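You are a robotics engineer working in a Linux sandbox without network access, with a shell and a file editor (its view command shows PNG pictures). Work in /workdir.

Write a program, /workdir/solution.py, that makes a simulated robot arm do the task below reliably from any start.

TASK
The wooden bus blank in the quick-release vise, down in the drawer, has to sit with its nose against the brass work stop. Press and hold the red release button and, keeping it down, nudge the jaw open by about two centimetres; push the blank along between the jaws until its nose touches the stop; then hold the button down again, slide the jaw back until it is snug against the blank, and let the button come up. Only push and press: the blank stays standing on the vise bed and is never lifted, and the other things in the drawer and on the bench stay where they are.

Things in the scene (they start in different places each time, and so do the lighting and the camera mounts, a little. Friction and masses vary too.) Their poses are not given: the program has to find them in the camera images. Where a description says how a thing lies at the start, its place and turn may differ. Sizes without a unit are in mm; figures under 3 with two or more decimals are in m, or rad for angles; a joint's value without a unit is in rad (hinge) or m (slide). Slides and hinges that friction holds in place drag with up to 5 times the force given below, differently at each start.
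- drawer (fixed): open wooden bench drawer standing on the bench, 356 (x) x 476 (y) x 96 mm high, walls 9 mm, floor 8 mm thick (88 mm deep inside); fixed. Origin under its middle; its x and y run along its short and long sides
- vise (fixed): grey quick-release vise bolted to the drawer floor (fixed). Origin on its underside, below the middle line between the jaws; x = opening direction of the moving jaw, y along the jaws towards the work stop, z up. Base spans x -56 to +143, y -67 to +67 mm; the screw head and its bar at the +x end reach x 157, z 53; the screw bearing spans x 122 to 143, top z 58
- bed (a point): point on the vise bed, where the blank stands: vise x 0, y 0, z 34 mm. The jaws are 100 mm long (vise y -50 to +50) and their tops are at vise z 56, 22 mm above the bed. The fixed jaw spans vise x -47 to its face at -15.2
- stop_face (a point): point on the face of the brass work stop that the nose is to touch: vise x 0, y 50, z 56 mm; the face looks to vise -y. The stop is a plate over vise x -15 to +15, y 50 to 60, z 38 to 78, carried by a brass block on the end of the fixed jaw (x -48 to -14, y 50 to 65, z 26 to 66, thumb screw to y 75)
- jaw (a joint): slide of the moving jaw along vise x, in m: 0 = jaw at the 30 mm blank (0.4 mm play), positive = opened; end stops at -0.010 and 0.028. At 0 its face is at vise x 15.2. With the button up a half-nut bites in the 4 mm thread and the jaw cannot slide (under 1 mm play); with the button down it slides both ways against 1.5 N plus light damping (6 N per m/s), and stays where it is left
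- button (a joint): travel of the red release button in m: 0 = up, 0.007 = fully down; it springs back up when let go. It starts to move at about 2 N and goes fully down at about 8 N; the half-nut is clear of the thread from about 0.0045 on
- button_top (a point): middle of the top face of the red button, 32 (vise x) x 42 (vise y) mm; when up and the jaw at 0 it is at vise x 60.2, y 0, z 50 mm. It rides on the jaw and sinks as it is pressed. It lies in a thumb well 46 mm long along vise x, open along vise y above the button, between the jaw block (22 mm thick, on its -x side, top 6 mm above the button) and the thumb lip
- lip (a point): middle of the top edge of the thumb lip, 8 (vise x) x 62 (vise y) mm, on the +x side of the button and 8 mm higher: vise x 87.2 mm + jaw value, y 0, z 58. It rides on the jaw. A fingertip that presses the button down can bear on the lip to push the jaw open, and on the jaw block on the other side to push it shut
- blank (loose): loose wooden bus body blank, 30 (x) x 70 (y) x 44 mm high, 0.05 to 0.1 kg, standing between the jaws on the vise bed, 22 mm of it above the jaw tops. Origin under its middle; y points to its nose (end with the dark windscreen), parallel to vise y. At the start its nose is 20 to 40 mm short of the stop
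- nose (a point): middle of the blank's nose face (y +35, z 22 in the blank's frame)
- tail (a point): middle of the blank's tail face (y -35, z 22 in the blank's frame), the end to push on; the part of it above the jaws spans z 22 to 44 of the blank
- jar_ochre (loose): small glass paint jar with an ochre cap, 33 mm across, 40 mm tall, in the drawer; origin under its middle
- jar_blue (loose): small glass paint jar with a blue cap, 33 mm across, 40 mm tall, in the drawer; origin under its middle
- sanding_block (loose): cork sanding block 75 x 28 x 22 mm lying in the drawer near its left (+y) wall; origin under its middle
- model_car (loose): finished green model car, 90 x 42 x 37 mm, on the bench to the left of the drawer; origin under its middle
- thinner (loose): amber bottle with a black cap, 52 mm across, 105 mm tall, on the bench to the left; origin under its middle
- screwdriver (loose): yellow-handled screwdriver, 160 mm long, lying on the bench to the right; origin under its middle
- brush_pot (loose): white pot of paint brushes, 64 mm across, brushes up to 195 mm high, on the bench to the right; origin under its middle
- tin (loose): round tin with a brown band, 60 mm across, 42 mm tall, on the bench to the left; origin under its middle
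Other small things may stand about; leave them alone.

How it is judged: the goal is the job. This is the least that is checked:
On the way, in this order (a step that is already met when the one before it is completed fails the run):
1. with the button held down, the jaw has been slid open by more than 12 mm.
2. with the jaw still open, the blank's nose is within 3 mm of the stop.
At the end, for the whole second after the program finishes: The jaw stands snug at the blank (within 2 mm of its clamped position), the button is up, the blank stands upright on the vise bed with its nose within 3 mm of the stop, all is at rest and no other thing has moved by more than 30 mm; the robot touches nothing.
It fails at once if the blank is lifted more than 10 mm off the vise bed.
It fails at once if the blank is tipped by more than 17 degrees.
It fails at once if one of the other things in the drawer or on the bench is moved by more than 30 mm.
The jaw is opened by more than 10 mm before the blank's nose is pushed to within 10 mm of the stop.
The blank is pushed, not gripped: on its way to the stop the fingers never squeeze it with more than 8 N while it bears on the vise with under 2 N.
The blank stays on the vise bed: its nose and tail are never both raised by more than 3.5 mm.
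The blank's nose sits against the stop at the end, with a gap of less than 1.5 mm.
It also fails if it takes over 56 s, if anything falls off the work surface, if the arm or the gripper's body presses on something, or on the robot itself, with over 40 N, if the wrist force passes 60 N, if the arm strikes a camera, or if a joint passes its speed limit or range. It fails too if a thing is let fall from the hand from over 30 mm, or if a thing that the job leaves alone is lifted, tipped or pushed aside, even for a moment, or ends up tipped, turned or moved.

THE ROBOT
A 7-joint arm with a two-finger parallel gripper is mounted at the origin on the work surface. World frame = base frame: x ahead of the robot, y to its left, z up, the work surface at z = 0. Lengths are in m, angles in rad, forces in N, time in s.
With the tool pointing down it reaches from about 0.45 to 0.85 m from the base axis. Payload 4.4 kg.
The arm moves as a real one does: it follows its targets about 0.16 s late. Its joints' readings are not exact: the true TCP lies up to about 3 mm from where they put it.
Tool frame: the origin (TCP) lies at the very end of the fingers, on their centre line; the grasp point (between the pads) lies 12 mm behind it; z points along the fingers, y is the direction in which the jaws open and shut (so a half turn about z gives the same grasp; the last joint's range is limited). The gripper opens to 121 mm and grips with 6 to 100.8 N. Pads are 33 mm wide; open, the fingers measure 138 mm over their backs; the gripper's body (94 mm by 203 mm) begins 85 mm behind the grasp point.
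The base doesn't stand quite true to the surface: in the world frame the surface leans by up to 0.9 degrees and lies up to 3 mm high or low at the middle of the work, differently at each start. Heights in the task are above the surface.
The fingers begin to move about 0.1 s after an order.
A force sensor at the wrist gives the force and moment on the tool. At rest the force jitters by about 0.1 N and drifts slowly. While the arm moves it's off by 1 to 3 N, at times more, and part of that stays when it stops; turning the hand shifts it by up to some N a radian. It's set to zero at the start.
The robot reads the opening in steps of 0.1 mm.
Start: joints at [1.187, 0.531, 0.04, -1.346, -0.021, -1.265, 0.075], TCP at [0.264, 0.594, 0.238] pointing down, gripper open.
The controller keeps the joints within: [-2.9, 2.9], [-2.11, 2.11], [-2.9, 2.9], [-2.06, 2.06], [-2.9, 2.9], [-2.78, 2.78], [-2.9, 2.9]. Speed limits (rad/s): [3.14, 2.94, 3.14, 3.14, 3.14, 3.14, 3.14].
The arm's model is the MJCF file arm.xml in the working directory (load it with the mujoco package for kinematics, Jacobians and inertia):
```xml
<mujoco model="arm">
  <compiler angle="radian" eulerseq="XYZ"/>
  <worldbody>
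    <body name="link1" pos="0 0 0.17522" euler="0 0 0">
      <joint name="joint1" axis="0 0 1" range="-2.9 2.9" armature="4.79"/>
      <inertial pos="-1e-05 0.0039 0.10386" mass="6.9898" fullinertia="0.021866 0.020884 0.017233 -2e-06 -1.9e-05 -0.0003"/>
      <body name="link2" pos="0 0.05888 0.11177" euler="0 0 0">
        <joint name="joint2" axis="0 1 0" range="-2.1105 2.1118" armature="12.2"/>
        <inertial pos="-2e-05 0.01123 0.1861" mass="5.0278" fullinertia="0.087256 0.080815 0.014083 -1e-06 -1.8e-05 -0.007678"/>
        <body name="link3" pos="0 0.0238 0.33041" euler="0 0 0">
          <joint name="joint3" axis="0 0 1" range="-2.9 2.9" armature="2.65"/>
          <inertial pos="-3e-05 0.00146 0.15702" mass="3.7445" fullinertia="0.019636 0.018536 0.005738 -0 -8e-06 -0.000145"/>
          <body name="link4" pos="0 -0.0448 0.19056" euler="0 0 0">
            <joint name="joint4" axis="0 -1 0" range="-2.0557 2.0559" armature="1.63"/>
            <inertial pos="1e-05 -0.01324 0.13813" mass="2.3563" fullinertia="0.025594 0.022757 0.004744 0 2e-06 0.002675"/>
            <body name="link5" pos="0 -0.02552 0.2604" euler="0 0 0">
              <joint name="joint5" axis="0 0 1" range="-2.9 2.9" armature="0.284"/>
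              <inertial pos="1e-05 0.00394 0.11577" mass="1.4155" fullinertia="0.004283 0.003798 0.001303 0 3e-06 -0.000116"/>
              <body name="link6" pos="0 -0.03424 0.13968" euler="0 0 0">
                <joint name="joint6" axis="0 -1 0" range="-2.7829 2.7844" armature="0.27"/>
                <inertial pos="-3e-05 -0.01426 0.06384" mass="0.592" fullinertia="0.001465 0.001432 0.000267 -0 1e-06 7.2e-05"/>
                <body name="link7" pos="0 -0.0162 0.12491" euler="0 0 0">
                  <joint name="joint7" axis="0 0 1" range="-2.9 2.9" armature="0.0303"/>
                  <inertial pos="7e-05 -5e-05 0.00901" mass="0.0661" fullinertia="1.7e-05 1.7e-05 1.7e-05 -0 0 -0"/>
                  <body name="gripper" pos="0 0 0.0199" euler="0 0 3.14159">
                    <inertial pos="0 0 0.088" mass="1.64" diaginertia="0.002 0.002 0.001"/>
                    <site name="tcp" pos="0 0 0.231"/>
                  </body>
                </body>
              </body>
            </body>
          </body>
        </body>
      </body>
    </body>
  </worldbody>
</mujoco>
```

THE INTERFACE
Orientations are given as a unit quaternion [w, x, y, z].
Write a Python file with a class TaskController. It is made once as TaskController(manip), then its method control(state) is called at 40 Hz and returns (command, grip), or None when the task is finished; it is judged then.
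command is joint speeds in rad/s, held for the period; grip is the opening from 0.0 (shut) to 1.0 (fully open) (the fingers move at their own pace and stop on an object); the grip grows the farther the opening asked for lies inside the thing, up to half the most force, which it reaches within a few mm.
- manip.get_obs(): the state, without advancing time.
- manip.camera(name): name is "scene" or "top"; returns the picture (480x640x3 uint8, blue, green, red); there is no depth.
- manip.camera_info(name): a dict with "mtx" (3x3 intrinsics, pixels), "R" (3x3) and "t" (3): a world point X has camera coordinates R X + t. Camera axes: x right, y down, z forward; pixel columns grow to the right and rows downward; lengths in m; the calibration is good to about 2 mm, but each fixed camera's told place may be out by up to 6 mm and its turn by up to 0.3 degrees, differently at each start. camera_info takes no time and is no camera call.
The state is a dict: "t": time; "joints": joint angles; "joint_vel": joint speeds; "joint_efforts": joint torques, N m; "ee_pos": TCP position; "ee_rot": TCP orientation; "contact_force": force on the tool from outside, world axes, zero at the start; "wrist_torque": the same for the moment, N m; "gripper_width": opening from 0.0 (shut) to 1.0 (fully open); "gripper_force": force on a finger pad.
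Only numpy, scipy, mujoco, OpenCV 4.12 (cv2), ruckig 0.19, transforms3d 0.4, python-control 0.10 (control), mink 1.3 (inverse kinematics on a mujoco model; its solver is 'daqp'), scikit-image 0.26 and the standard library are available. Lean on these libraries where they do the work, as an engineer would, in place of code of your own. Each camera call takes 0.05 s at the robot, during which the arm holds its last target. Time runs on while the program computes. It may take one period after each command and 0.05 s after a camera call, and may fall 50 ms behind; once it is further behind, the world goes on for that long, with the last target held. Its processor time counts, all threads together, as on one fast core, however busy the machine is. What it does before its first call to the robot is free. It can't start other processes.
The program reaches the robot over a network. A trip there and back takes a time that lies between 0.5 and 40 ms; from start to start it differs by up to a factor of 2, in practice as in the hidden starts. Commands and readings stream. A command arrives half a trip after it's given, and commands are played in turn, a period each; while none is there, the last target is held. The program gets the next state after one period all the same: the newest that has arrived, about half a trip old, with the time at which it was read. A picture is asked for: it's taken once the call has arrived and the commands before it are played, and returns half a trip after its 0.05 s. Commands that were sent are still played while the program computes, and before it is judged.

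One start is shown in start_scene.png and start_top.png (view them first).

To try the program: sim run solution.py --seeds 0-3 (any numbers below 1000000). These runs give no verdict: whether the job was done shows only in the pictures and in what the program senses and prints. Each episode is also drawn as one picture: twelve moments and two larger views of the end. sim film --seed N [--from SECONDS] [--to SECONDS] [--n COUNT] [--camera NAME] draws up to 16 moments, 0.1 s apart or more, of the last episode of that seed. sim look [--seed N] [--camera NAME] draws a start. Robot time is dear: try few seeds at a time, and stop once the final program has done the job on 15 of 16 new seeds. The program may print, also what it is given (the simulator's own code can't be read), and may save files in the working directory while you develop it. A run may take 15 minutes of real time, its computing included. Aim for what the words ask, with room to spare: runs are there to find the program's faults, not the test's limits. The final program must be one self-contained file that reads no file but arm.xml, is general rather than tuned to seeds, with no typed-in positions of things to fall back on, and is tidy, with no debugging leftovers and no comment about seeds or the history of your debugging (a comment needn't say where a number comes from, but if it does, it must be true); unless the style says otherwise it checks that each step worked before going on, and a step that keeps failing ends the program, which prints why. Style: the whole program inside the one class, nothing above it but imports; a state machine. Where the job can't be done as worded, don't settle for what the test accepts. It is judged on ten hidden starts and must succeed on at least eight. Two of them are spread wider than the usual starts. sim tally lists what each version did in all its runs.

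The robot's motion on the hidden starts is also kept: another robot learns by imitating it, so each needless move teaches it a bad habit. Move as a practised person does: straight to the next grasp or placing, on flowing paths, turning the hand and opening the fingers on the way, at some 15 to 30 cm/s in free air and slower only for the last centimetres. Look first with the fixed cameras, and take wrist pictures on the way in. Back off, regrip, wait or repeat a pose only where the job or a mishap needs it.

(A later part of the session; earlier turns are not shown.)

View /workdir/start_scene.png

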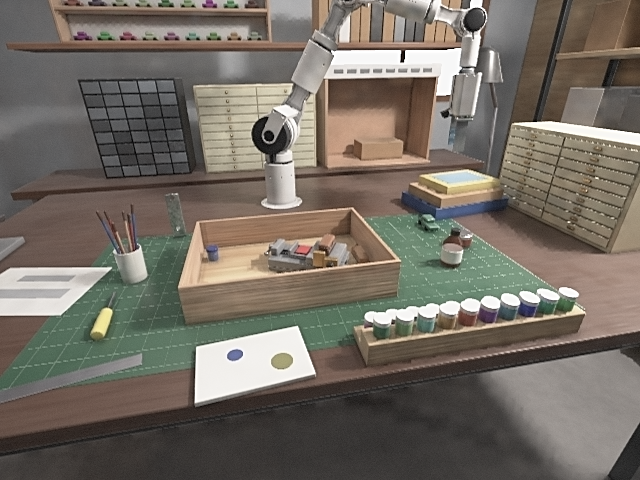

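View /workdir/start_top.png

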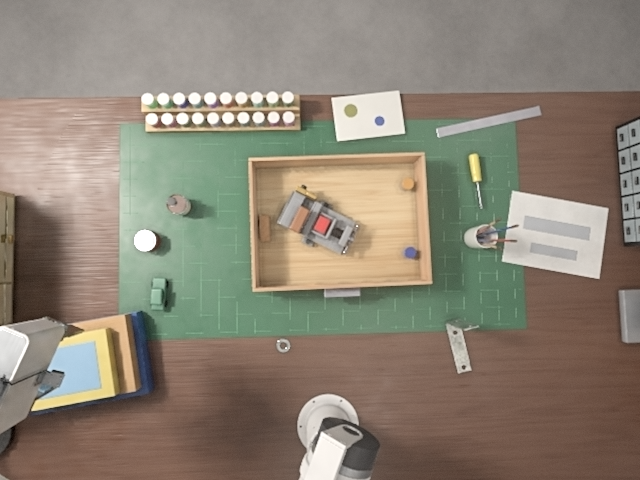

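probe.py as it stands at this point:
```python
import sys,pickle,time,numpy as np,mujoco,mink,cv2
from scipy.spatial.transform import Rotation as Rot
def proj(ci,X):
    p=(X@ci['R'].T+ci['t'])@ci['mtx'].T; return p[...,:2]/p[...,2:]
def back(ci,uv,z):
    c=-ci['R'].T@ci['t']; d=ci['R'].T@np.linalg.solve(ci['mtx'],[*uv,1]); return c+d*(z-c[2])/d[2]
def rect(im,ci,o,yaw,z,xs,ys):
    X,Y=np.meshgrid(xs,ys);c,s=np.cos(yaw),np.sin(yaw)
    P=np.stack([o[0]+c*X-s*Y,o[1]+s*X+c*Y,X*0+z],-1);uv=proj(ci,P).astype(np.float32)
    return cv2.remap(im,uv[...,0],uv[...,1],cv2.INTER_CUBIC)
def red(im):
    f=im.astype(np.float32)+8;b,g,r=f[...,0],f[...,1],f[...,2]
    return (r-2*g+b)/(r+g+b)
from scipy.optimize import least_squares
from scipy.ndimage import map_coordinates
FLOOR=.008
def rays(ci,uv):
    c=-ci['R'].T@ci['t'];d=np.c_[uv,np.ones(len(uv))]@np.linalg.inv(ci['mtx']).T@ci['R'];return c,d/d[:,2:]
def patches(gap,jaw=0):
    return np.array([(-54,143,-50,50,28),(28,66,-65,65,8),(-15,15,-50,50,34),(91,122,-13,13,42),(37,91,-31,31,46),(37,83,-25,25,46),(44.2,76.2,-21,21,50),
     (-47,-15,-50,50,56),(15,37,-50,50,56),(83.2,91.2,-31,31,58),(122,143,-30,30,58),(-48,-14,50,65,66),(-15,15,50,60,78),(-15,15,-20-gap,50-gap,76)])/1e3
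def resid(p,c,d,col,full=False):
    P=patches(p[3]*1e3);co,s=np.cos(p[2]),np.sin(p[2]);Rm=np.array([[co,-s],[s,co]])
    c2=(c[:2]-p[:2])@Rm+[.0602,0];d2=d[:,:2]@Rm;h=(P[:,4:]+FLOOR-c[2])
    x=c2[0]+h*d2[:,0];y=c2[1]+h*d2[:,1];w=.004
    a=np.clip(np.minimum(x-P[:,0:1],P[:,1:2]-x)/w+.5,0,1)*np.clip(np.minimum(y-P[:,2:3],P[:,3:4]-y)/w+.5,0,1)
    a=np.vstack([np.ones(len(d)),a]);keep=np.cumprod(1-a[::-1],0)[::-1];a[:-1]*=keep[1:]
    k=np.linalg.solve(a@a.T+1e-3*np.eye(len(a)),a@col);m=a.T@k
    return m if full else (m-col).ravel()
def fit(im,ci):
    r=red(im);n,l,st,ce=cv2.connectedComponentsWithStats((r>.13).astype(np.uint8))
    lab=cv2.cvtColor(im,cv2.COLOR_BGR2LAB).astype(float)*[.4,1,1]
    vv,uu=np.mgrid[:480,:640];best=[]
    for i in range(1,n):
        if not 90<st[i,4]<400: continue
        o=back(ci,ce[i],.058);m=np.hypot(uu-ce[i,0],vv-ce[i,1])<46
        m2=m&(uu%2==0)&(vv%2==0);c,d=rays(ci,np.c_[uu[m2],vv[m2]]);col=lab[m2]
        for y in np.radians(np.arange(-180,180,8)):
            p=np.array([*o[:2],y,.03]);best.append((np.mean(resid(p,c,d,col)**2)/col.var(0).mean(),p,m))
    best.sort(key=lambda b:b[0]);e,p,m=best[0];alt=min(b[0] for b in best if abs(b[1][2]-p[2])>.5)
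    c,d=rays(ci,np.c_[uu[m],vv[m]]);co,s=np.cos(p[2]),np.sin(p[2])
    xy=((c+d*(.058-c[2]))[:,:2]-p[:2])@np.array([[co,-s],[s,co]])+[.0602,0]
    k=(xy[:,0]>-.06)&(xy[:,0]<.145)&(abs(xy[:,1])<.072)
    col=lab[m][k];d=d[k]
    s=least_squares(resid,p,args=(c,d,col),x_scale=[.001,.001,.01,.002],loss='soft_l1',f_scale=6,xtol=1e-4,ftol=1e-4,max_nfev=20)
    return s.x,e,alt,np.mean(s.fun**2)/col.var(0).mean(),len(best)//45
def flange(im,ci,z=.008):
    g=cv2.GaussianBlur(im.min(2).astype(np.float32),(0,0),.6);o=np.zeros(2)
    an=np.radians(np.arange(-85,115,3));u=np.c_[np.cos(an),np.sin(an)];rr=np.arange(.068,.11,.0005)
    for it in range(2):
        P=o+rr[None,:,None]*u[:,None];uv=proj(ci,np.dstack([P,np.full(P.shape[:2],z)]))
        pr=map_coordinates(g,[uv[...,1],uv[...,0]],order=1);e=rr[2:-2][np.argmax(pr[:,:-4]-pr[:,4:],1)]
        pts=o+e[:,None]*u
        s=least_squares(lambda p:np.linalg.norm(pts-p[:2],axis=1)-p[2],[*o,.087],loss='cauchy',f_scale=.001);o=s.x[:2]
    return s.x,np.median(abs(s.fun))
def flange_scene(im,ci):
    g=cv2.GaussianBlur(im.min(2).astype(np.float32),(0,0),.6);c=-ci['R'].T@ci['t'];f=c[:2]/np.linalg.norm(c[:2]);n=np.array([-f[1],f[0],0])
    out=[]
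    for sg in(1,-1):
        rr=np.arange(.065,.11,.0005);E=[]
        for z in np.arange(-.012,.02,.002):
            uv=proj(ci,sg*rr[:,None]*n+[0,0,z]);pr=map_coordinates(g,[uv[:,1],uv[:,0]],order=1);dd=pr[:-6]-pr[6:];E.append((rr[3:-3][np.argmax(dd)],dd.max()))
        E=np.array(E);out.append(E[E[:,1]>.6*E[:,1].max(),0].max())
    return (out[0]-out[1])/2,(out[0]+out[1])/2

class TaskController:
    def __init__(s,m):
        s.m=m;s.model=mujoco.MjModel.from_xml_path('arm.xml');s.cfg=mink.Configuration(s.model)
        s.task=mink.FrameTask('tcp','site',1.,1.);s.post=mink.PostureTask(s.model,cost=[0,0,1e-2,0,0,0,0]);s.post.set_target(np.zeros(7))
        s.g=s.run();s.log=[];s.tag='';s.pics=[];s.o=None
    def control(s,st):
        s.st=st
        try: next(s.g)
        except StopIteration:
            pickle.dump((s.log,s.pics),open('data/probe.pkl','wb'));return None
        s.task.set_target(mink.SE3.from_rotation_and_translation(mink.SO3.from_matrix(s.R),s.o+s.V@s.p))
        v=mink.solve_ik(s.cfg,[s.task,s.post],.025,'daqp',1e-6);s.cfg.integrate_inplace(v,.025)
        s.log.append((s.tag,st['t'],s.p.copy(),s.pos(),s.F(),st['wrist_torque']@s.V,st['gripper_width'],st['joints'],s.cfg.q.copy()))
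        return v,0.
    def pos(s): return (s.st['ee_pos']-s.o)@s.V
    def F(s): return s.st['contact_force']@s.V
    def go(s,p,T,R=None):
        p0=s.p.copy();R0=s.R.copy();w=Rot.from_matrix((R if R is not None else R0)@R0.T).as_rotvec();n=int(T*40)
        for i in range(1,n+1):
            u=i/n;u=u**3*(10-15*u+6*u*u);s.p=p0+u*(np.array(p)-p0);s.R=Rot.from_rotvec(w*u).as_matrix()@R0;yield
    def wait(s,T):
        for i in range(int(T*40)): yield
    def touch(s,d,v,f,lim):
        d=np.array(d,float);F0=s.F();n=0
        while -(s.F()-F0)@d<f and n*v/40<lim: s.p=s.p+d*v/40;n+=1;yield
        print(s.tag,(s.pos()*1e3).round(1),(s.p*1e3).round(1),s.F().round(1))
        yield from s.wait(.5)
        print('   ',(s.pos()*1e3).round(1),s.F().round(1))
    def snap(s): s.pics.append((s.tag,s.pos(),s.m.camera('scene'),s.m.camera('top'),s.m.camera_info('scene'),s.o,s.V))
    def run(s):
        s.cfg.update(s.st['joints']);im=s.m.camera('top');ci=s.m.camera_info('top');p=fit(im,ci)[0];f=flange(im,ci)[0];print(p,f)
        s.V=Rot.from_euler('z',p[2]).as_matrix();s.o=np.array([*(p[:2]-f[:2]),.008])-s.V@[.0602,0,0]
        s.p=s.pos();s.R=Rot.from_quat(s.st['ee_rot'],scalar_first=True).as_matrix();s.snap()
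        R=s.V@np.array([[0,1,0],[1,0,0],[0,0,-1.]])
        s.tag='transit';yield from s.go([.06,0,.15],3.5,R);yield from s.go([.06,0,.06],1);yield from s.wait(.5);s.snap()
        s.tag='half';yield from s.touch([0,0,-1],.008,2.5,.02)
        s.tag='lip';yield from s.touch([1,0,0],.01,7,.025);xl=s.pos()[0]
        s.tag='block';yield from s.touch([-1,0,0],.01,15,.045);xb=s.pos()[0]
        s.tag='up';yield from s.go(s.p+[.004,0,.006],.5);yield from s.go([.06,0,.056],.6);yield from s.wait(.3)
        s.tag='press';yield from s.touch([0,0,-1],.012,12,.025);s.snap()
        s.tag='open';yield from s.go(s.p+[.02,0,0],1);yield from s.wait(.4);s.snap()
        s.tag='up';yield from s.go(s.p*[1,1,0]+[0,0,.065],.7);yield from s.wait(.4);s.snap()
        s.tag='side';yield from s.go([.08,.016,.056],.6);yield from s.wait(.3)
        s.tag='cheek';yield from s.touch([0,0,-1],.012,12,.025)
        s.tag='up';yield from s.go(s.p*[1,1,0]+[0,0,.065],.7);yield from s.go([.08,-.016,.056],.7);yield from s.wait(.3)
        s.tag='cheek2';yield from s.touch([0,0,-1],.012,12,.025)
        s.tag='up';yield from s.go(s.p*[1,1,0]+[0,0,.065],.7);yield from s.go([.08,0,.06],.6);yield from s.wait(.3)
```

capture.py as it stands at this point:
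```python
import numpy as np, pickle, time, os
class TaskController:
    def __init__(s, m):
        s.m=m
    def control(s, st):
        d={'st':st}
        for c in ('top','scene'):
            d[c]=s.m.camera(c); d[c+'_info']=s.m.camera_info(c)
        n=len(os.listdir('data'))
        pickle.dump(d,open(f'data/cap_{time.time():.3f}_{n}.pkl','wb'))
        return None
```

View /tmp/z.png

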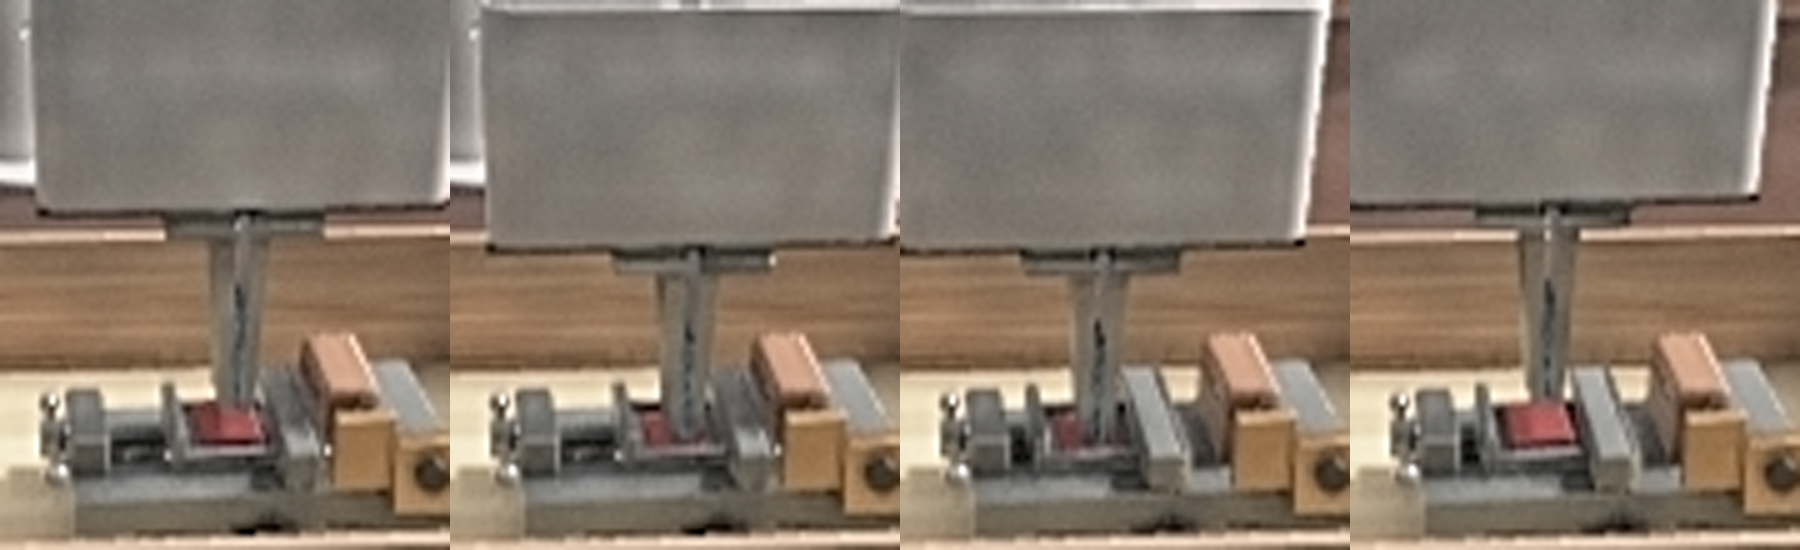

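```bash
cd /workdir; cat > /tmp/id.py <<'E'
import pickle,numpy as np
from scipy.optimize import least_squares
from scipy.signal import lsim
L,P=pickle.load(open('data/probe.pkl','rb'))
L=[l for l in L if l[0]=='transit'][3:]
t=np.array([l[1] for l in L]);r=np.array([l[2] for l in L]);x=np.array([l[3] for l in L]);tt=np.arange(t[0],t[-1],.005)
def f(p):
    o=[]
    for k in range(3):
        u=np.interp(tt-p[0],t,r[:,k])-r[0,k];y=lsim(([1],[p[1]*p[2],p[1]+p[2],1]),u,tt-tt[0])[1];o.append(np.interp(t,tt,y)+r[0,k]-x[:,k])
    return np.concatenate(o)*1e3
s=least_squares(f,[.05,.1,.02]);print(s.x,np.std(s.fun),abs(s.fun).max())
E
python /tmp/id.py
cat > solution.py <<'E'
from collections import deque

import cv2
import mink
import mujoco
import numpy as np
from scipy.interpolate import BSpline
from scipy.ndimage import map_coordinates
from scipy.optimize import least_squares
from scipy.spatial.transform import Rotation, Slerp


class TaskController:
    """Open the quick-release vise, push the blank up to the stop, close the vise.

    The shut fingers serve as one fingertip. The hand leans a little towards the
    stop, which brings the blank's tail within reach and keeps the fingertip clear
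    of the cheeks beside the button. Positions are those of the fingertip's lowest
    edge, the "toe", in the vise frame. Units are m, s, rad and N.

    States: look > travel > press > open > travel > check_open > push
                 > travel > press > close > travel > check_closed
    """

    DT = 0.025
    TRIES = 3

    # Vise and blank.
    FLOOR = 0.008
    BUTTON_X, BUTTON_Z = 0.0602, 0.050
    BLANK_TOP = 0.078
    TAIL_AT_STOP = -0.020
    OPENING = 0.020
    MIN_OPENING = 0.015

    # The vise seen from above, lowest face first: x0, x1, y0, y1, z in mm.
    FACES = np.array([
        (-54, 143, -50, 50, 28),      # base
        (28, 66, -65, 65, 8),         # bolt lugs
        (-15, 15, -50, 50, 34),       # bed
        (91, 122, -13, 13, 42),       # screw
        (37, 91, -31, 31, 46),        # cheeks
        (37, 83, -25, 25, 46),        # thumb well
        (44.2, 76.2, -21, 21, 50),    # button
        (-47, -15, -50, 50, 56),      # fixed jaw
        (15, 37, -50, 50, 56),        # moving jaw
        (83.2, 91.2, -31, 31, 58),    # lip
        (122, 143, -30, 30, 58),      # screw bearing
        (-48, -14, 50, 65, 66),       # brass block
        (-15, 15, 50, 60, 78),        # stop
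        (-15, 15, -20, 50, 76),       # blank, with its nose at the stop
    ]) / 1000

    # Hand.
    HALF_PAD = 0.0165
    LEANS = np.radians(np.arange(10, 37, 2))
    ELBOW_MARGIN = 0.08
    PRESS_Y = 0.009                   # where the toe lands along the button
    HOVER_Z = 0.057                   # where the slow descent onto the button begins
    PUSH_X, PUSH_Z = 0.002, 0.061     # off centre, so that the fixed jaw guides the blank
    STANDOFF = 0.013

    # Speeds and forces.
    FREE_SPEED, FREE_ACCEL = 0.28, 0.5
    TOUCH_SPEED, SLIDE_SPEED, SEAT_SPEED = 0.022, 0.04, 0.011
    SPRING_FORCE = 3.3                # the button is on its way down
    BOTTOM_FORCE = 10.0               # more than the button's spring can give
    HOLD_FORCE = 15.0
    SEAT_FORCE = 4.0
    JAM_FORCE = 20.0
    ABORT_FORCE = 45.0

    def __init__(self, manip):
        self.manip = manip
        self.model = mujoco.MjModel.from_xml_path("arm.xml")
        self.target = mink.Configuration(self.model)
        self.hand_task = mink.FrameTask("tcp", "site", 1.0, 1.0)
        elbow_up = mink.PostureTask(self.model, cost=[0, 0, 0.01, 0, 0, 0, 0])
        elbow_up.set_target(np.zeros(7))
        self.tasks = [self.hand_task, elbow_up]
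        self.limits = [
            mink.ConfigurationLimit(self.model, min_distance_from_limits=0.02),
            mink.VelocityLimit(self.model, {f"joint{i}": 1.5 for i in range(1, 8)}),
        ]
        self.state = self._look
        self.origin = None
        self.history = deque(maxlen=4)
        self.failures = {}
        self.jaw = 0.0
        self.drag = 0.0
        self.blank_seated = False
        self.press_y = self.PRESS_Y
        self.press_z = self.HOVER_Z

    def control(self, state):
        self.obs = state
        if self.origin is not None:
            self._sense()
            if np.linalg.norm(self.force) > self.ABORT_FORCE:
                self._stop("unexpected force on the hand")
        if self.state is not None:
            self.state()
        if self.state is None:
            return None
        return self._ik_step(self.target, self.ref, self.ref_rot), 0.0

    # ------------------------------------------------------------------ states

    def _look(self):
        """Find the vise, choose the hand's lean and set off for the button."""
        if not self._locate_vise():
            self._retry("the vise was not found in the pictures")
            return
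        self.target.update(self.obs["joints"])
        if not self._choose_lean():
            self._stop("the vise is out of reach")
            return
        self._sense()
        self.ref, self.vel = self.pos.copy(), np.zeros(3)
        self.ref_rot = self._measured_rot()

        # Sweep round the base, well above the bench, and curve down into the drawer.
        goal = np.array([self.BUTTON_X, self.press_y, self.press_z])
        a, b = self.frame.apply([self.pos, goal])[:, :2] + self.origin[:2]
        middle = (a + b) / np.linalg.norm(a + b) * np.linalg.norm([a, b], axis=1).mean()
        via = self.frame.inv().apply([*middle, 0.22] - self.origin)
        self._go([via, goal + [0, 0, 0.13], goal + [0, 0, 0.05], goal],
                 self._press, self.TOUCH_SPEED)

    def _travel(self):
        """Play the planned path, then hand over to the state that follows it."""
        point, self.ref_rot = self.path.popleft()
        self.vel, self.ref = (point - self.ref) / self.DT, point
        if not self.path:
            self._enter(self.after_path)

    def _press(self):
        """Press down until the button bottoms, and check that it gave way like one."""
        load = self._load()[2]
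        if load < self.SPRING_FORCE:
            self.spring_z = self.pos[2]
        if load > self.BOTTOM_FORCE and self._stalled(2):
            self.vel[:] = 0
            if self.spring_z - self.pos[2] > 0.0035:
                self.bottom_z = self.pos[2]
                self.press_z = self.bottom_z + 0.010
                self._enter(self._close if self.blank_seated else self._open, tare=False)
            elif self._retry("the fingertip met something hard beside the button"):
                self.press_y = self.PRESS_Y + (-0.008 if self.press_y >= self.PRESS_Y else 0.008)
                self._press_again()
        elif self.pos[2] < self.BUTTON_Z - 0.020:
            self._stop("no button under the fingertip")
        else:
            speed = self.TOUCH_SPEED if load < self.SPRING_FORCE else 0.008
            self._creep([0, 0, -speed])

    def _open(self):
        """Draw the jaw open with the button held down."""
        slid = self.pos[0] - self.start[0]
        left = self.OPENING - self.jaw - slid
        resistance = -self._load()[0]
        if left < 0.001 or resistance > self.JAM_FORCE:
            self.drag = max(resistance, 0.0)
            self.jaw += slid
            self._go_behind_tail()
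        else:
            self._creep([min(self.SLIDE_SPEED, 0.005 + 2.5 * left), 0, self._hold(resistance)])

    def _check_open(self):
        """With the hand behind the blank, see how far the button has moved with the jaw."""
        shift = self._button_shift()
        if shift is None:
            self._retry("the button cannot be seen")
        elif shift[0] > self.MIN_OPENING:
            self._enter(self._push)
        elif self._retry(f"the jaw opened by only {shift[0] * 1000:.0f} mm"):
            self.jaw = max(shift[0], 0.0)
            self._go_back_to_button()

    def _push(self):
        """Push the tail until the stop holds the blank, where the stop should be."""
        seated_y = self._toe_y(self.TAIL_AT_STOP)
        left = seated_y - self.pos[1]
        resistance = -self._load()[1]
        if abs(left) < 0.010 and resistance > self.SEAT_FORCE and self._stalled(1):
            self.blank_seated = True
            self.press_y = self.PRESS_Y - left
            self._go_back_to_button()
        elif resistance > self.JAM_FORCE:
            self._stop("the blank jammed short of the stop")
        elif left < -0.012:
            self._stop("the push did not meet the stop")
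        else:
            speed = 2.5 * (seated_y - self.ref[1])
            self._creep([0, np.clip(speed, self.SEAT_SPEED, self.SLIDE_SPEED), 0])

    def _close(self):
        """Slide the jaw back, button down, until the blank stops it; then lift off."""
        left = self.jaw - (self.start[0] - self.pos[0])
        resistance = self._load()[0]
        snug = left < 0.004 and resistance > self.drag + self.SEAT_FORCE and self._stalled(0)
        if snug or resistance > self.JAM_FORCE or left < -0.020:
            # A little side load stays on the jaw while the button comes up.
            x = self.pos[0] - 0.001
            self.vel[:] = 0
            self._go([[x, self.ref[1], self.bottom_z + rise] for rise in (0.005, 0.03, 0.075)],
                     self._check_closed)
        else:
            speed = np.clip(2.5 * left, self.SEAT_SPEED, self.SLIDE_SPEED)
            self._creep([-speed, 0, self._hold(resistance)])

    def _check_closed(self):
        """Once the hand is still, see that the button is back where it started."""
        if np.linalg.norm(self.pos - self.ref) > 0.002 and self.obs["t"] < self.entered + 1.0:
            self._creep(np.zeros(3))
            return
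        shift = self._button_shift()
        if shift is None:
            self._retry("the button cannot be seen")
        elif shift[0] < 0.003:
            print("Done: the blank is at the stop and the jaw is snug.")
            self.state = None
        elif self._retry(f"the jaw is still {shift[0] * 1000:.0f} mm open"):
            self.jaw = shift[0]
            self._press_again()

    # ------------------------------------------------------------- transitions

    def _enter(self, state, tare=True):
        self.state, self.start, self.entered = state, self.pos.copy(), self.obs["t"]
        self.spring_z = self.pos[2]
        if tare:
            self.zero = np.mean([force for _, _, force in self.history], axis=0)

    def _retry(self, why):
        """Count a failure of the present state; True if it may be tried again."""
        name = self.state.__name__
        self.failures[name] = self.failures.get(name, 0) + 1
        if self.failures[name] >= self.TRIES:
            self._stop(why)
            return False
        print(f"Trying again: {why}.")
        return True

    def _stop(self, why):
        print(f"Stopped: {why}.")
        self.state = None

    def _go_behind_tail(self):
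        """Lift off the button and swing round the blank's corner, above the jaws."""
        x, y = self.pos[0], self.ref[1]
        z = self.bottom_z + 0.007 - self.BUTTON_Z + self.PUSH_Z
        behind = self._toe_y(self.TAIL_AT_STOP - self.gap) - self.STANDOFF
        self.vel[:] = 0
        self._go([[x, y, z - 0.008], [x, y, z + 0.012], [0.055, behind - 0.008, z + 0.010],
                  [self.PUSH_X, behind - 0.016, z], [self.PUSH_X, behind, z]],
                 self._check_open, self.TOUCH_SPEED)

    def _go_back_to_button(self):
        """Leave the tail and swing back round the blank's corner onto the button."""
        x, y, z = self.pos
        goal = np.array([self.BUTTON_X + self.jaw, self.press_y, self.press_z])
        self.vel[:] = 0
        self._go([[x, y - 0.018, z], [0.05, y - 0.018, z + 0.008],
                  [goal[0], goal[1], z + 0.016], [goal[0], goal[1], z + 0.002], goal],
                 self._press, self.TOUCH_SPEED)

    def _press_again(self):
        goal = np.array([self.BUTTON_X + self.jaw, self.press_y, self.press_z])
        top = max(self.pos[2], self.BUTTON_Z) + 0.020
        self._go([[*self.ref[:2], top], [*goal[:2], top], goal], self._press, self.TOUCH_SPEED)

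    # ------------------------------------------------------------------ motion

    def _go(self, points, then, end_speed=0.0):
        """Plan a spline with these control points, from the present target, and travel it."""
        points = np.vstack([self.ref, points])
        knots = np.r_[[0] * 3, np.linspace(0, 1, len(points) - 2), [1] * 3]
        spline = BSpline(knots, points, 3)
        u = np.linspace(0, 1, 400)
        line, d1, d2 = spline(u), spline(u, 1), spline(u, 2)
        step = np.linalg.norm(np.diff(line, axis=0), axis=1)
        bend = np.linalg.norm(np.cross(d1, d2), axis=1) / (np.linalg.norm(d1, axis=1) ** 3 + 1e-12)

        # The fastest speeds that keep within the acceleration, along and across the path.
        speed = np.minimum(self.FREE_SPEED, np.sqrt(self.FREE_ACCEL / (bend + 1e-6)))
        speed[0], speed[-1] = 0.0, end_speed
        for i, ds in enumerate(step):
            speed[i + 1] = min(speed[i + 1], np.sqrt(speed[i] ** 2 + 2 * self.FREE_ACCEL * ds))
        for i, ds in reversed(list(enumerate(step))):
            speed[i] = min(speed[i], np.sqrt(speed[i + 1] ** 2 + 2 * self.FREE_ACCEL * ds))
        times = np.r_[0, np.cumsum(2 * step / (speed[1:] + speed[:-1]))]
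        ticks = np.linspace(0, times[-1], int(np.ceil(times[-1] / self.DT)) + 1)[1:]

        # The hand turns on the way and is done before the last stretch.
        phase = np.minimum(ticks / (0.8 * times[-1]), 1.0)
        turn = Slerp([0, 1], Rotation.concatenate([self.ref_rot, self.work_rot]))
        self.path = deque(zip(spline(np.interp(ticks, times, u)), turn(phase ** 2 * (3 - 2 * phase))))
        self.after_path = then
        self._enter(self._travel, tare=False)

    def _creep(self, velocity):
        """Move the target on at this velocity, reached without a jolt."""
        most = self.FREE_ACCEL * self.DT
        self.vel = self.vel + np.clip(velocity - self.vel, -most, most)
        self.ref = self.ref + self.vel * self.DT

    def _hold(self, side_load):
        """Vertical speed that keeps the button down, firmly enough for the tip not to slip."""
        wanted = np.clip(2.2 * side_load, self.HOLD_FORCE, 25.0)
        return np.clip(0.0003 * (self._load()[2] - wanted), -0.005, 0.005)

    def _ik_step(self, configuration, toe, rot):
        """Advance a configuration one period towards a hand pose; return the joint speeds."""
        tcp = self.origin + self.frame.apply(toe) - rot.apply([self.HALF_PAD, 0, 0])
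        self.hand_task.set_target(mink.SE3(np.r_[rot.as_quat(scalar_first=True), tcp]))
        speeds = mink.solve_ik(configuration, self.tasks, self.DT, "daqp", 1e-6, limits=self.limits)
        configuration.integrate_inplace(speeds, self.DT)
        return speeds

    def _choose_lean(self):
        """Take the least lean at which the elbow has room with the hand behind the tail."""
        trial = mink.Configuration(self.model, self.target.q)
        down = Rotation.from_matrix([[0, 1, 0], [1, 0, 0], [0, 0, -1]])
        for self.lean in self.LEANS:
            self.work_rot = self.frame * Rotation.from_euler("x", -self.lean) * down
            behind = self._toe_y(self.TAIL_AT_STOP - self.gap) - self.STANDOFF - 0.010
            for _ in range(80):
                speeds = self._ik_step(trial, [0.02, behind, self.PUSH_Z], self.work_rot)
                if np.abs(speeds).max() < 0.05:
                    break
            if abs(trial.q[3]) < self.model.jnt_range[3, 1] - self.ELBOW_MARGIN:
                return True
        return False

    def _toe_y(self, tail_y):
        """Where the toe is when the leaning finger touches the top edge of the tail."""
        return tail_y - (self.BLANK_TOP - self.PUSH_Z) * np.tan(self.lean)

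    # ------------------------------------------------------------------- touch

    def _measured_rot(self):
        return Rotation.from_quat(self.obs["ee_rot"], scalar_first=True)

    def _sense(self):
        toe = self.obs["ee_pos"] + self._measured_rot().apply([self.HALF_PAD, 0, 0])
        self.pos, self.force = self.frame.inv().apply([toe - self.origin, self.obs["contact_force"]])
        self.history.append((self.obs["t"], self.pos, self.force))

    def _load(self):
        """Force on the fingertip since the last tare, in vise axes."""
        return self.force - self.zero

    def _stalled(self, axis):
        (t0, p0, _), (t1, p1, _) = self.history[-3], self.history[-1]
        return abs(p1[axis] - p0[axis]) < 0.005 * (t1 - t0)

    # ------------------------------------------------------------------ vision

    def _locate_vise(self):
        """Set the vise frame and the blank's gap to the stop from the fixed cameras."""
        image, camera = self.manip.camera("top"), self.manip.camera_info("top")
        fit = self._fit_vise(image, camera)
        if fit is None:
            return False
        x, y, yaw, self.gap = fit
        button = np.r_[[x, y] - self._camera_offset(image, camera), self.FLOOR + self.BUTTON_Z]
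        self.button_at_start = self._see_button(button)
        if self.button_at_start is None:
            return False
        self.frame = Rotation.from_euler("z", yaw)
        self.origin = button - self.frame.apply([self.BUTTON_X, 0, self.BUTTON_Z])
        return True

    def _fit_vise(self, image, camera):
        """Fit the vise's faces to the top picture: button x and y, vise yaw, nose gap."""
        colours = cv2.cvtColor(image, cv2.COLOR_BGR2LAB) * np.array([0.4, 1, 1])
        height = self.FLOOR + self.BUTTON_Z
        best = (np.inf, None, None)
        for centre in self._red_spots(image, 60):
            button = self._on_plane(camera, centre, height)
            rows, cols = np.ogrid[:image.shape[0], :image.shape[1]]
            near = np.argwhere(np.hypot(cols - centre[0], rows - centre[1]) < 46)[:, ::-1]
            sparse = near[(near % 2 == 0).all(axis=1)]
            seen = colours[sparse[:, 1], sparse[:, 0]]
            eye, rays = self._rays(camera, sparse)
            for yaw in np.radians(np.arange(-180, 180, 8)):
                pose = np.array([*button[:2], yaw, 0.03])
                misfit = np.mean(self._residuals(pose, eye, rays, seen) ** 2) / seen.var(axis=0).mean()
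                if misfit < best[0]:
                    best = (misfit, pose, near)
        _, pose, near = best
        if pose is None:
            return None

        local = self._on_plane(camera, near, height) - [*pose[:2], 0]
        local = Rotation.from_euler("z", -pose[2]).apply(local) + [self.BUTTON_X, 0, 0]
        near = near[(local[:, 0] > -0.06) & (local[:, 0] < 0.145) & (np.abs(local[:, 1]) < 0.072)]
        seen = colours[near[:, 1], near[:, 0]]
        fit = least_squares(self._residuals, pose, args=(*self._rays(camera, near), seen),
                            x_scale=[0.001, 0.001, 0.01, 0.002], loss="soft_l1", f_scale=6,
                            xtol=1e-4, ftol=1e-4, max_nfev=20)
        misfit = np.mean(fit.fun ** 2) / seen.var(axis=0).mean()
        return fit.x if misfit < 0.5 and 0 < fit.x[3] < 0.07 else None

    def _residuals(self, pose, eye, rays, seen):
        """Draw the faces at this pose, each in the colour that fits best, less the picture."""
        faces = self.FACES.copy()
        faces[-1, 2:4] -= pose[3]
        x0, x1, y0, y1, z = faces.T[:, :, None]
        cos, sin = np.cos(pose[2]), np.sin(pose[2])
        axes = np.array([[cos, -sin], [sin, cos]])
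        eye_xy, slopes = (eye[:2] - pose[:2]) @ axes + [self.BUTTON_X, 0], rays[:, :2] @ axes
        drop = z + self.FLOOR - eye[2]
        x, y = eye_xy[0] + drop * slopes[:, 0], eye_xy[1] + drop * slopes[:, 1]
        blur = 0.004
        cover = (np.clip(np.minimum(x - x0, x1 - x) / blur + 0.5, 0, 1)
                 * np.clip(np.minimum(y - y0, y1 - y) / blur + 0.5, 0, 1))
        cover = np.vstack([np.ones(len(rays)), cover])
        cover[:-1] *= np.cumprod(1 - cover[::-1], axis=0)[::-1][1:]
        paints = np.linalg.solve(cover @ cover.T + 1e-3 * np.eye(len(cover)), cover @ seen)
        return (cover.T @ paints - seen).ravel()

    def _camera_offset(self, image, camera):
        """The top camera's error: where it shows the centre of the robot's round foot."""
        white = cv2.GaussianBlur(image.min(axis=2).astype(np.float32), (0, 0), 0.6)
        angles = np.radians(np.arange(-85, 115, 3))
        spokes = np.c_[np.cos(angles), np.sin(angles)]
        radii = np.arange(0.068, 0.110, 0.0005)
        centre = np.zeros(2)
        for _ in range(2):
            flat = centre + radii[None, :, None] * spokes[:, None]
            points = np.dstack([flat, np.full(flat.shape[:2], 0.008)])
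            u, v, w = np.moveaxis((points @ camera["R"].T + camera["t"]) @ camera["mtx"].T, -1, 0)
            profile = map_coordinates(white, [v / w, u / w], order=1)
            rim = centre + radii[2 + np.argmax(profile[:, :-4] - profile[:, 4:], axis=1), None] * spokes
            circle = least_squares(lambda p: np.linalg.norm(rim - p[:2], axis=1) - p[2],
                                   [*centre, radii.mean()], loss="cauchy", f_scale=0.001)
            centre = circle.x[:2]
        if np.median(np.abs(circle.fun)) > 0.0015 or np.linalg.norm(centre) > 0.02:
            print("The robot's foot is unclear; the top camera is used as calibrated.")
            return np.zeros(2)
        return centre

    def _see_button(self, expected):
        """Where the scene camera shows the button, if it is near the expected place."""
        image, camera = self.manip.camera("scene"), self.manip.camera_info("scene")
        spots = [self._on_plane(camera, centre, expected[2]) for centre in self._red_spots(image, 15)]
        spots = [spot for spot in spots if np.linalg.norm(spot - expected) < 0.05]
        return min(spots, key=lambda spot: np.linalg.norm(spot - expected), default=None)

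    def _button_shift(self):
        """How far the button has moved since the start, in vise axes."""
        button = self._see_button(self.button_at_start + self.frame.apply([self.jaw / 2, 0, 0]))
        return None if button is None else self.frame.inv().apply(button - self.button_at_start)

    @staticmethod
    def _red_spots(image, least_area):
        """Pixel centres of the red patches that are small enough to be the button."""
        blue, green, red = np.moveaxis(image.astype(np.float32) + 8, -1, 0)
        mask = (red - 2 * green + blue) / (red + green + blue) > 0.12
        _, _, stats, centres = cv2.connectedComponentsWithStats(mask.astype(np.uint8))
        area = stats[:, cv2.CC_STAT_AREA]
        return centres[(area >= least_area) & (area < 450)]

    @staticmethod
    def _rays(camera, pixels):
        """The camera's place, and the rays through these pixels, scaled to unit height."""
        pixels = np.asarray(pixels, float)
        rays = np.insert(pixels, 2, 1.0, axis=-1) @ np.linalg.inv(camera["mtx"]).T @ camera["R"]
        return -camera["R"].T @ camera["t"], rays / rays[..., 2:]

    def _on_plane(self, camera, pixels, height):
        eye, rays = self._rays(camera, pixels)
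        return eye + (height - eye[2]) * rays
E
cat > mkdev.py <<'E'
# wraps solution.py with logging (development only)
import sys
s=open('solution.py').read().replace('class TaskController:','class Base:')
for a in sys.argv[1:]:
    o,n=a.split('=>');assert o in s,o;s=s.replace(o,n)
s+='''
import pickle,time
class TaskController(Base):
    def __init__(s,m):
        super().__init__(m);s.log=[];s.pics=[];s.last=None
        outer=s
        class M:
            def camera(_,n):
                im=m.camera(n);outer.pics.append((n,im,m.camera_info(n)));return im
            camera_info=staticmethod(m.camera_info)
        s.manip=M()
    def _button_shift(s):
        r=super()._button_shift();print('   shift',None if r is None else (r*1e3).round(1));return r
    def control(s,st):
        r=super().control(st);n=s.state.__name__ if s.state else 'end'
        if hasattr(s,'ref'):
            s.log.append((n,st['t'],s.ref.copy(),s.pos.copy(),s.force.copy(),st['joints'],None if r is None else r[0]))
            if s.last is None: print('button',(s.origin+s.frame.apply([.0602,0,0])).round(3),'yaw %.0f gap %.1f lean %.0f'%(s.frame.as_euler('zyx',degrees=True)[0],s.gap*1e3,np.degrees(s.lean)))
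            if n!=s.last and s.last not in (None,'_travel'):
                ex={'_press':'depth %.1f'%(1e3*(s.dep-s.pos[2])),'_push':'yerr %.1f'%(1e3*(s.pos[1]-s._toe_y(-.02))),'_open':'jaw %.1f drag %.1f'%(s.jaw*1e3,s.drag),'_close':'slid %.1f'%(1e3*(s.st0[0]-s.pos[0]))}.get(s.last,'')
                print('%.2f %s done'%(st['t'],s.last),(s.pos*1e3).round(1),(s.force-getattr(s,'zero',0)).round(1),ex)
            s.last=n;s.dep=s.spring_z;s.st0=s.start
        if r is None: pickle.dump((s.log,s.pics,s.origin,s.frame.as_matrix(),s.gap,s.lean),open('data/run_%.3f.pkl'%time.time(),'wb'))
        return r
'''
open('dev.py','w').write(s)
E
cat > /tmp/off.py <<'E'
# offline: vision + lean + first path on saved captures
import sys,time,pickle,glob,numpy as np
sys.path.insert(0,'/workdir');from solution import TaskController
for f in sorted(glob.glob('data/cap*')):
    d=pickle.load(open(f,'rb'))
    class M:
        camera=staticmethod(lambda n:d[n]);camera_info=staticmethod(lambda n:d[n+'_info'])
    c=TaskController(M());t=time.time();c.control(d['st']);t=time.time()-t;n=len(c.path);Q=[];V=[];E=0
    while c.path:
        c._travel();V.append(c._ik_step(c.target,c.ref,c.ref_rot));Q.append(c.target.q.copy());E=max(E,np.linalg.norm(c.hand_task.compute_error(c.target)[:3]))
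    print(c.origin.round(3),'lean %.0f t %.2f T %.2f err %.1f'%(np.degrees(c.lean),t,n/40,E*1e3),Q[-1].round(2),np.abs(V).max().round(2),np.min(Q,0)[3].round(2))
E
OMP_NUM_THREADS=1 python /tmp/off.py
```

```text
[0.10500023 0.0719444  0.00199915] 0.46955271372300245 1.5272181168244359
[0.526 0.055 0.008] lean 12 t 0.15 T 3.33 err 0.0 [ 0.05  0.62  0.   -1.7   0.02 -1.03  0.05] 0.5 -1.7
[0.503 0.055 0.008] lean 12 t 0.08 T 3.30 err 0.0 [ 0.08  0.6  -0.   -1.75 -0.02 -1.   -0.06] 0.49 -1.75
[0.545 0.158 0.008] lean 10 t 0.08 T 2.92 err 0.1 [ 0.2   0.57  0.   -1.78  0.16 -0.92  0.72] 0.59 -1.78
[0.59  0.137 0.008] lean 10 t 0.09 T 3.10 err 0.0 [ 0.15  0.65  0.   -1.63  0.12 -1.01  0.58] 0.51 -1.63
[ 0.504 -0.046  0.008] lean 16 t 0.08 T 3.60 err 0.0 [-0.17  0.62  0.   -1.73  0.07 -1.07  0.18] 0.55 -1.73
[0.551 0.029 0.008] lean 10 t 0.07 T 3.38 err 0.0 [-0.03  0.58  0.   -1.77  0.12 -0.94  0.51] 0.54 -1.77
[0.466 0.109 0.008] lean 20 t 0.08 T 3.02 err 0.0 [ 0.11  0.6   0.   -1.77  0.13 -1.1   0.26] 0.57 -1.77
[0.514 0.157 0.008] lean 10 t 0.08 T 2.98 err 0.0 [ 0.26  0.62 -0.   -1.69 -0.01 -1.   -0.05] 0.47 -1.69
[0.492 0.137 0.008] lean 12 t 0.07 T 3.00 err 0.0 [ 0.27  0.62 -0.   -1.71 -0.07 -1.01 -0.24] 0.46 -1.71
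[0.55  0.114 0.008] lean 10 t 0.08 T 3.15 err 0.0 [ 0.14  0.63  0.   -1.67  0.05 -1.01  0.2 ] 0.5 -1.67
[0.51  0.081 0.008] lean 10 t 0.08 T 3.23 err 0.0 [ 0.14  0.6  -0.   -1.74 -0.04 -0.97 -0.15] 0.48 -1.74
[0.49  0.14  0.008] lean 12 t 0.08 T 2.90 err 0.1 [ 0.17  0.51  0.   -1.91  0.2  -0.88  0.68] 0.58 -1.91
[0.515 0.144 0.008] lean 10 t 0.07 T 2.95 err 0.0 [ 0.19  0.54  0.   -1.85  0.15 -0.89  0.63] 0.54 -1.85
[0.521 0.142 0.008] lean 10 t 0.07 T 2.95 err 0.0 [ 0.18  0.55  0.   -1.83  0.15 -0.9   0.63] 0.54 -1.83
[ 0.501 -0.041  0.008] lean 14 t 0.06 T 3.62 err 0.0 [-0.05  0.64 -0.   -1.7  -0.11 -1.04 -0.33] 0.48 -1.7
[0.519 0.074 0.008] lean 10 t 0.06 T 3.25 err 0.0 [ 0.13  0.62 -0.   -1.71 -0.05 -0.98 -0.22] 0.47 -1.71
[0.496 0.022 0.008] lean 14 t 0.06 T 3.38 err 0.0 [-0.04  0.58  0.   -1.79  0.07 -1.01  0.21] 0.55 -1.79
[0.512 0.041 0.008] lean 14 t 0.06 T 3.35 err 0.0 [ 0.05  0.63 -0.   -1.69 -0.02 -1.06 -0.05] 0.5 -1.69
[0.491 0.152 0.008] lean 14 t 0.07 T 2.95 err 0.0 [ 0.22  0.61  0.   -1.74  0.07 -1.04  0.19] 0.51 -1.74
[0.595 0.114 0.008] lean 10 t 0.06 T 3.25 err 0.0 [ 0.14  0.7   0.   -1.53  0.04 -1.08  0.18] 0.48 -1.53
[ 0.49  -0.069  0.008] lean 14 t 0.07 T 3.70 err 0.0 [-0.06  0.63 -0.   -1.72 -0.17 -0.99 -0.53] 0.46 -1.72
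[0.604 0.063 0.008] lean 10 t 0.06 T 3.35 err 0.0 [ 0.03  0.65  0.   -1.62  0.12 -1.02  0.54] 0.51 -1.62
[0.567 0.091 0.008] lean 10 t 0.07 T 3.27 err 0.0 [ 0.15  0.69 -0.   -1.56 -0.05 -1.06 -0.25] 0.45 -1.56
[0.536 0.077 0.008] lean 10 t 0.06 T 3.23 err 0.0 [ 0.06  0.57  0.   -1.78  0.1  -0.94  0.44] 0.53 -1.78
scipy/optimize/_lsq/trf.py:527: RuntimeWarning: overflow encountered in dot
  cost_new = 0.5 * np.dot(f_new, f_new)
scipy/signal/_ltisys.py:1970: RuntimeWarning: overflow encountered in matmul
  xout[i] = xout[i-1] @ Ad + U[i-1] @ Bd0 + U[i] @ Bd1
scipy/signal/_ltisys.py:1972: RuntimeWarning: overflow encountered in matmul
  yout = squeeze(xout @ C.T) + squeeze(U @ D.T)
scipy/signal/_ltisys.py:1972: RuntimeWarning: invalid value encountered in matmul
  yout = squeeze(xout @ C.T) + squeeze(U @ D.T)
/tmp/id.py:11: RuntimeWarning: overflow encountered in multiply
  return np.concatenate(o)*1e3
```

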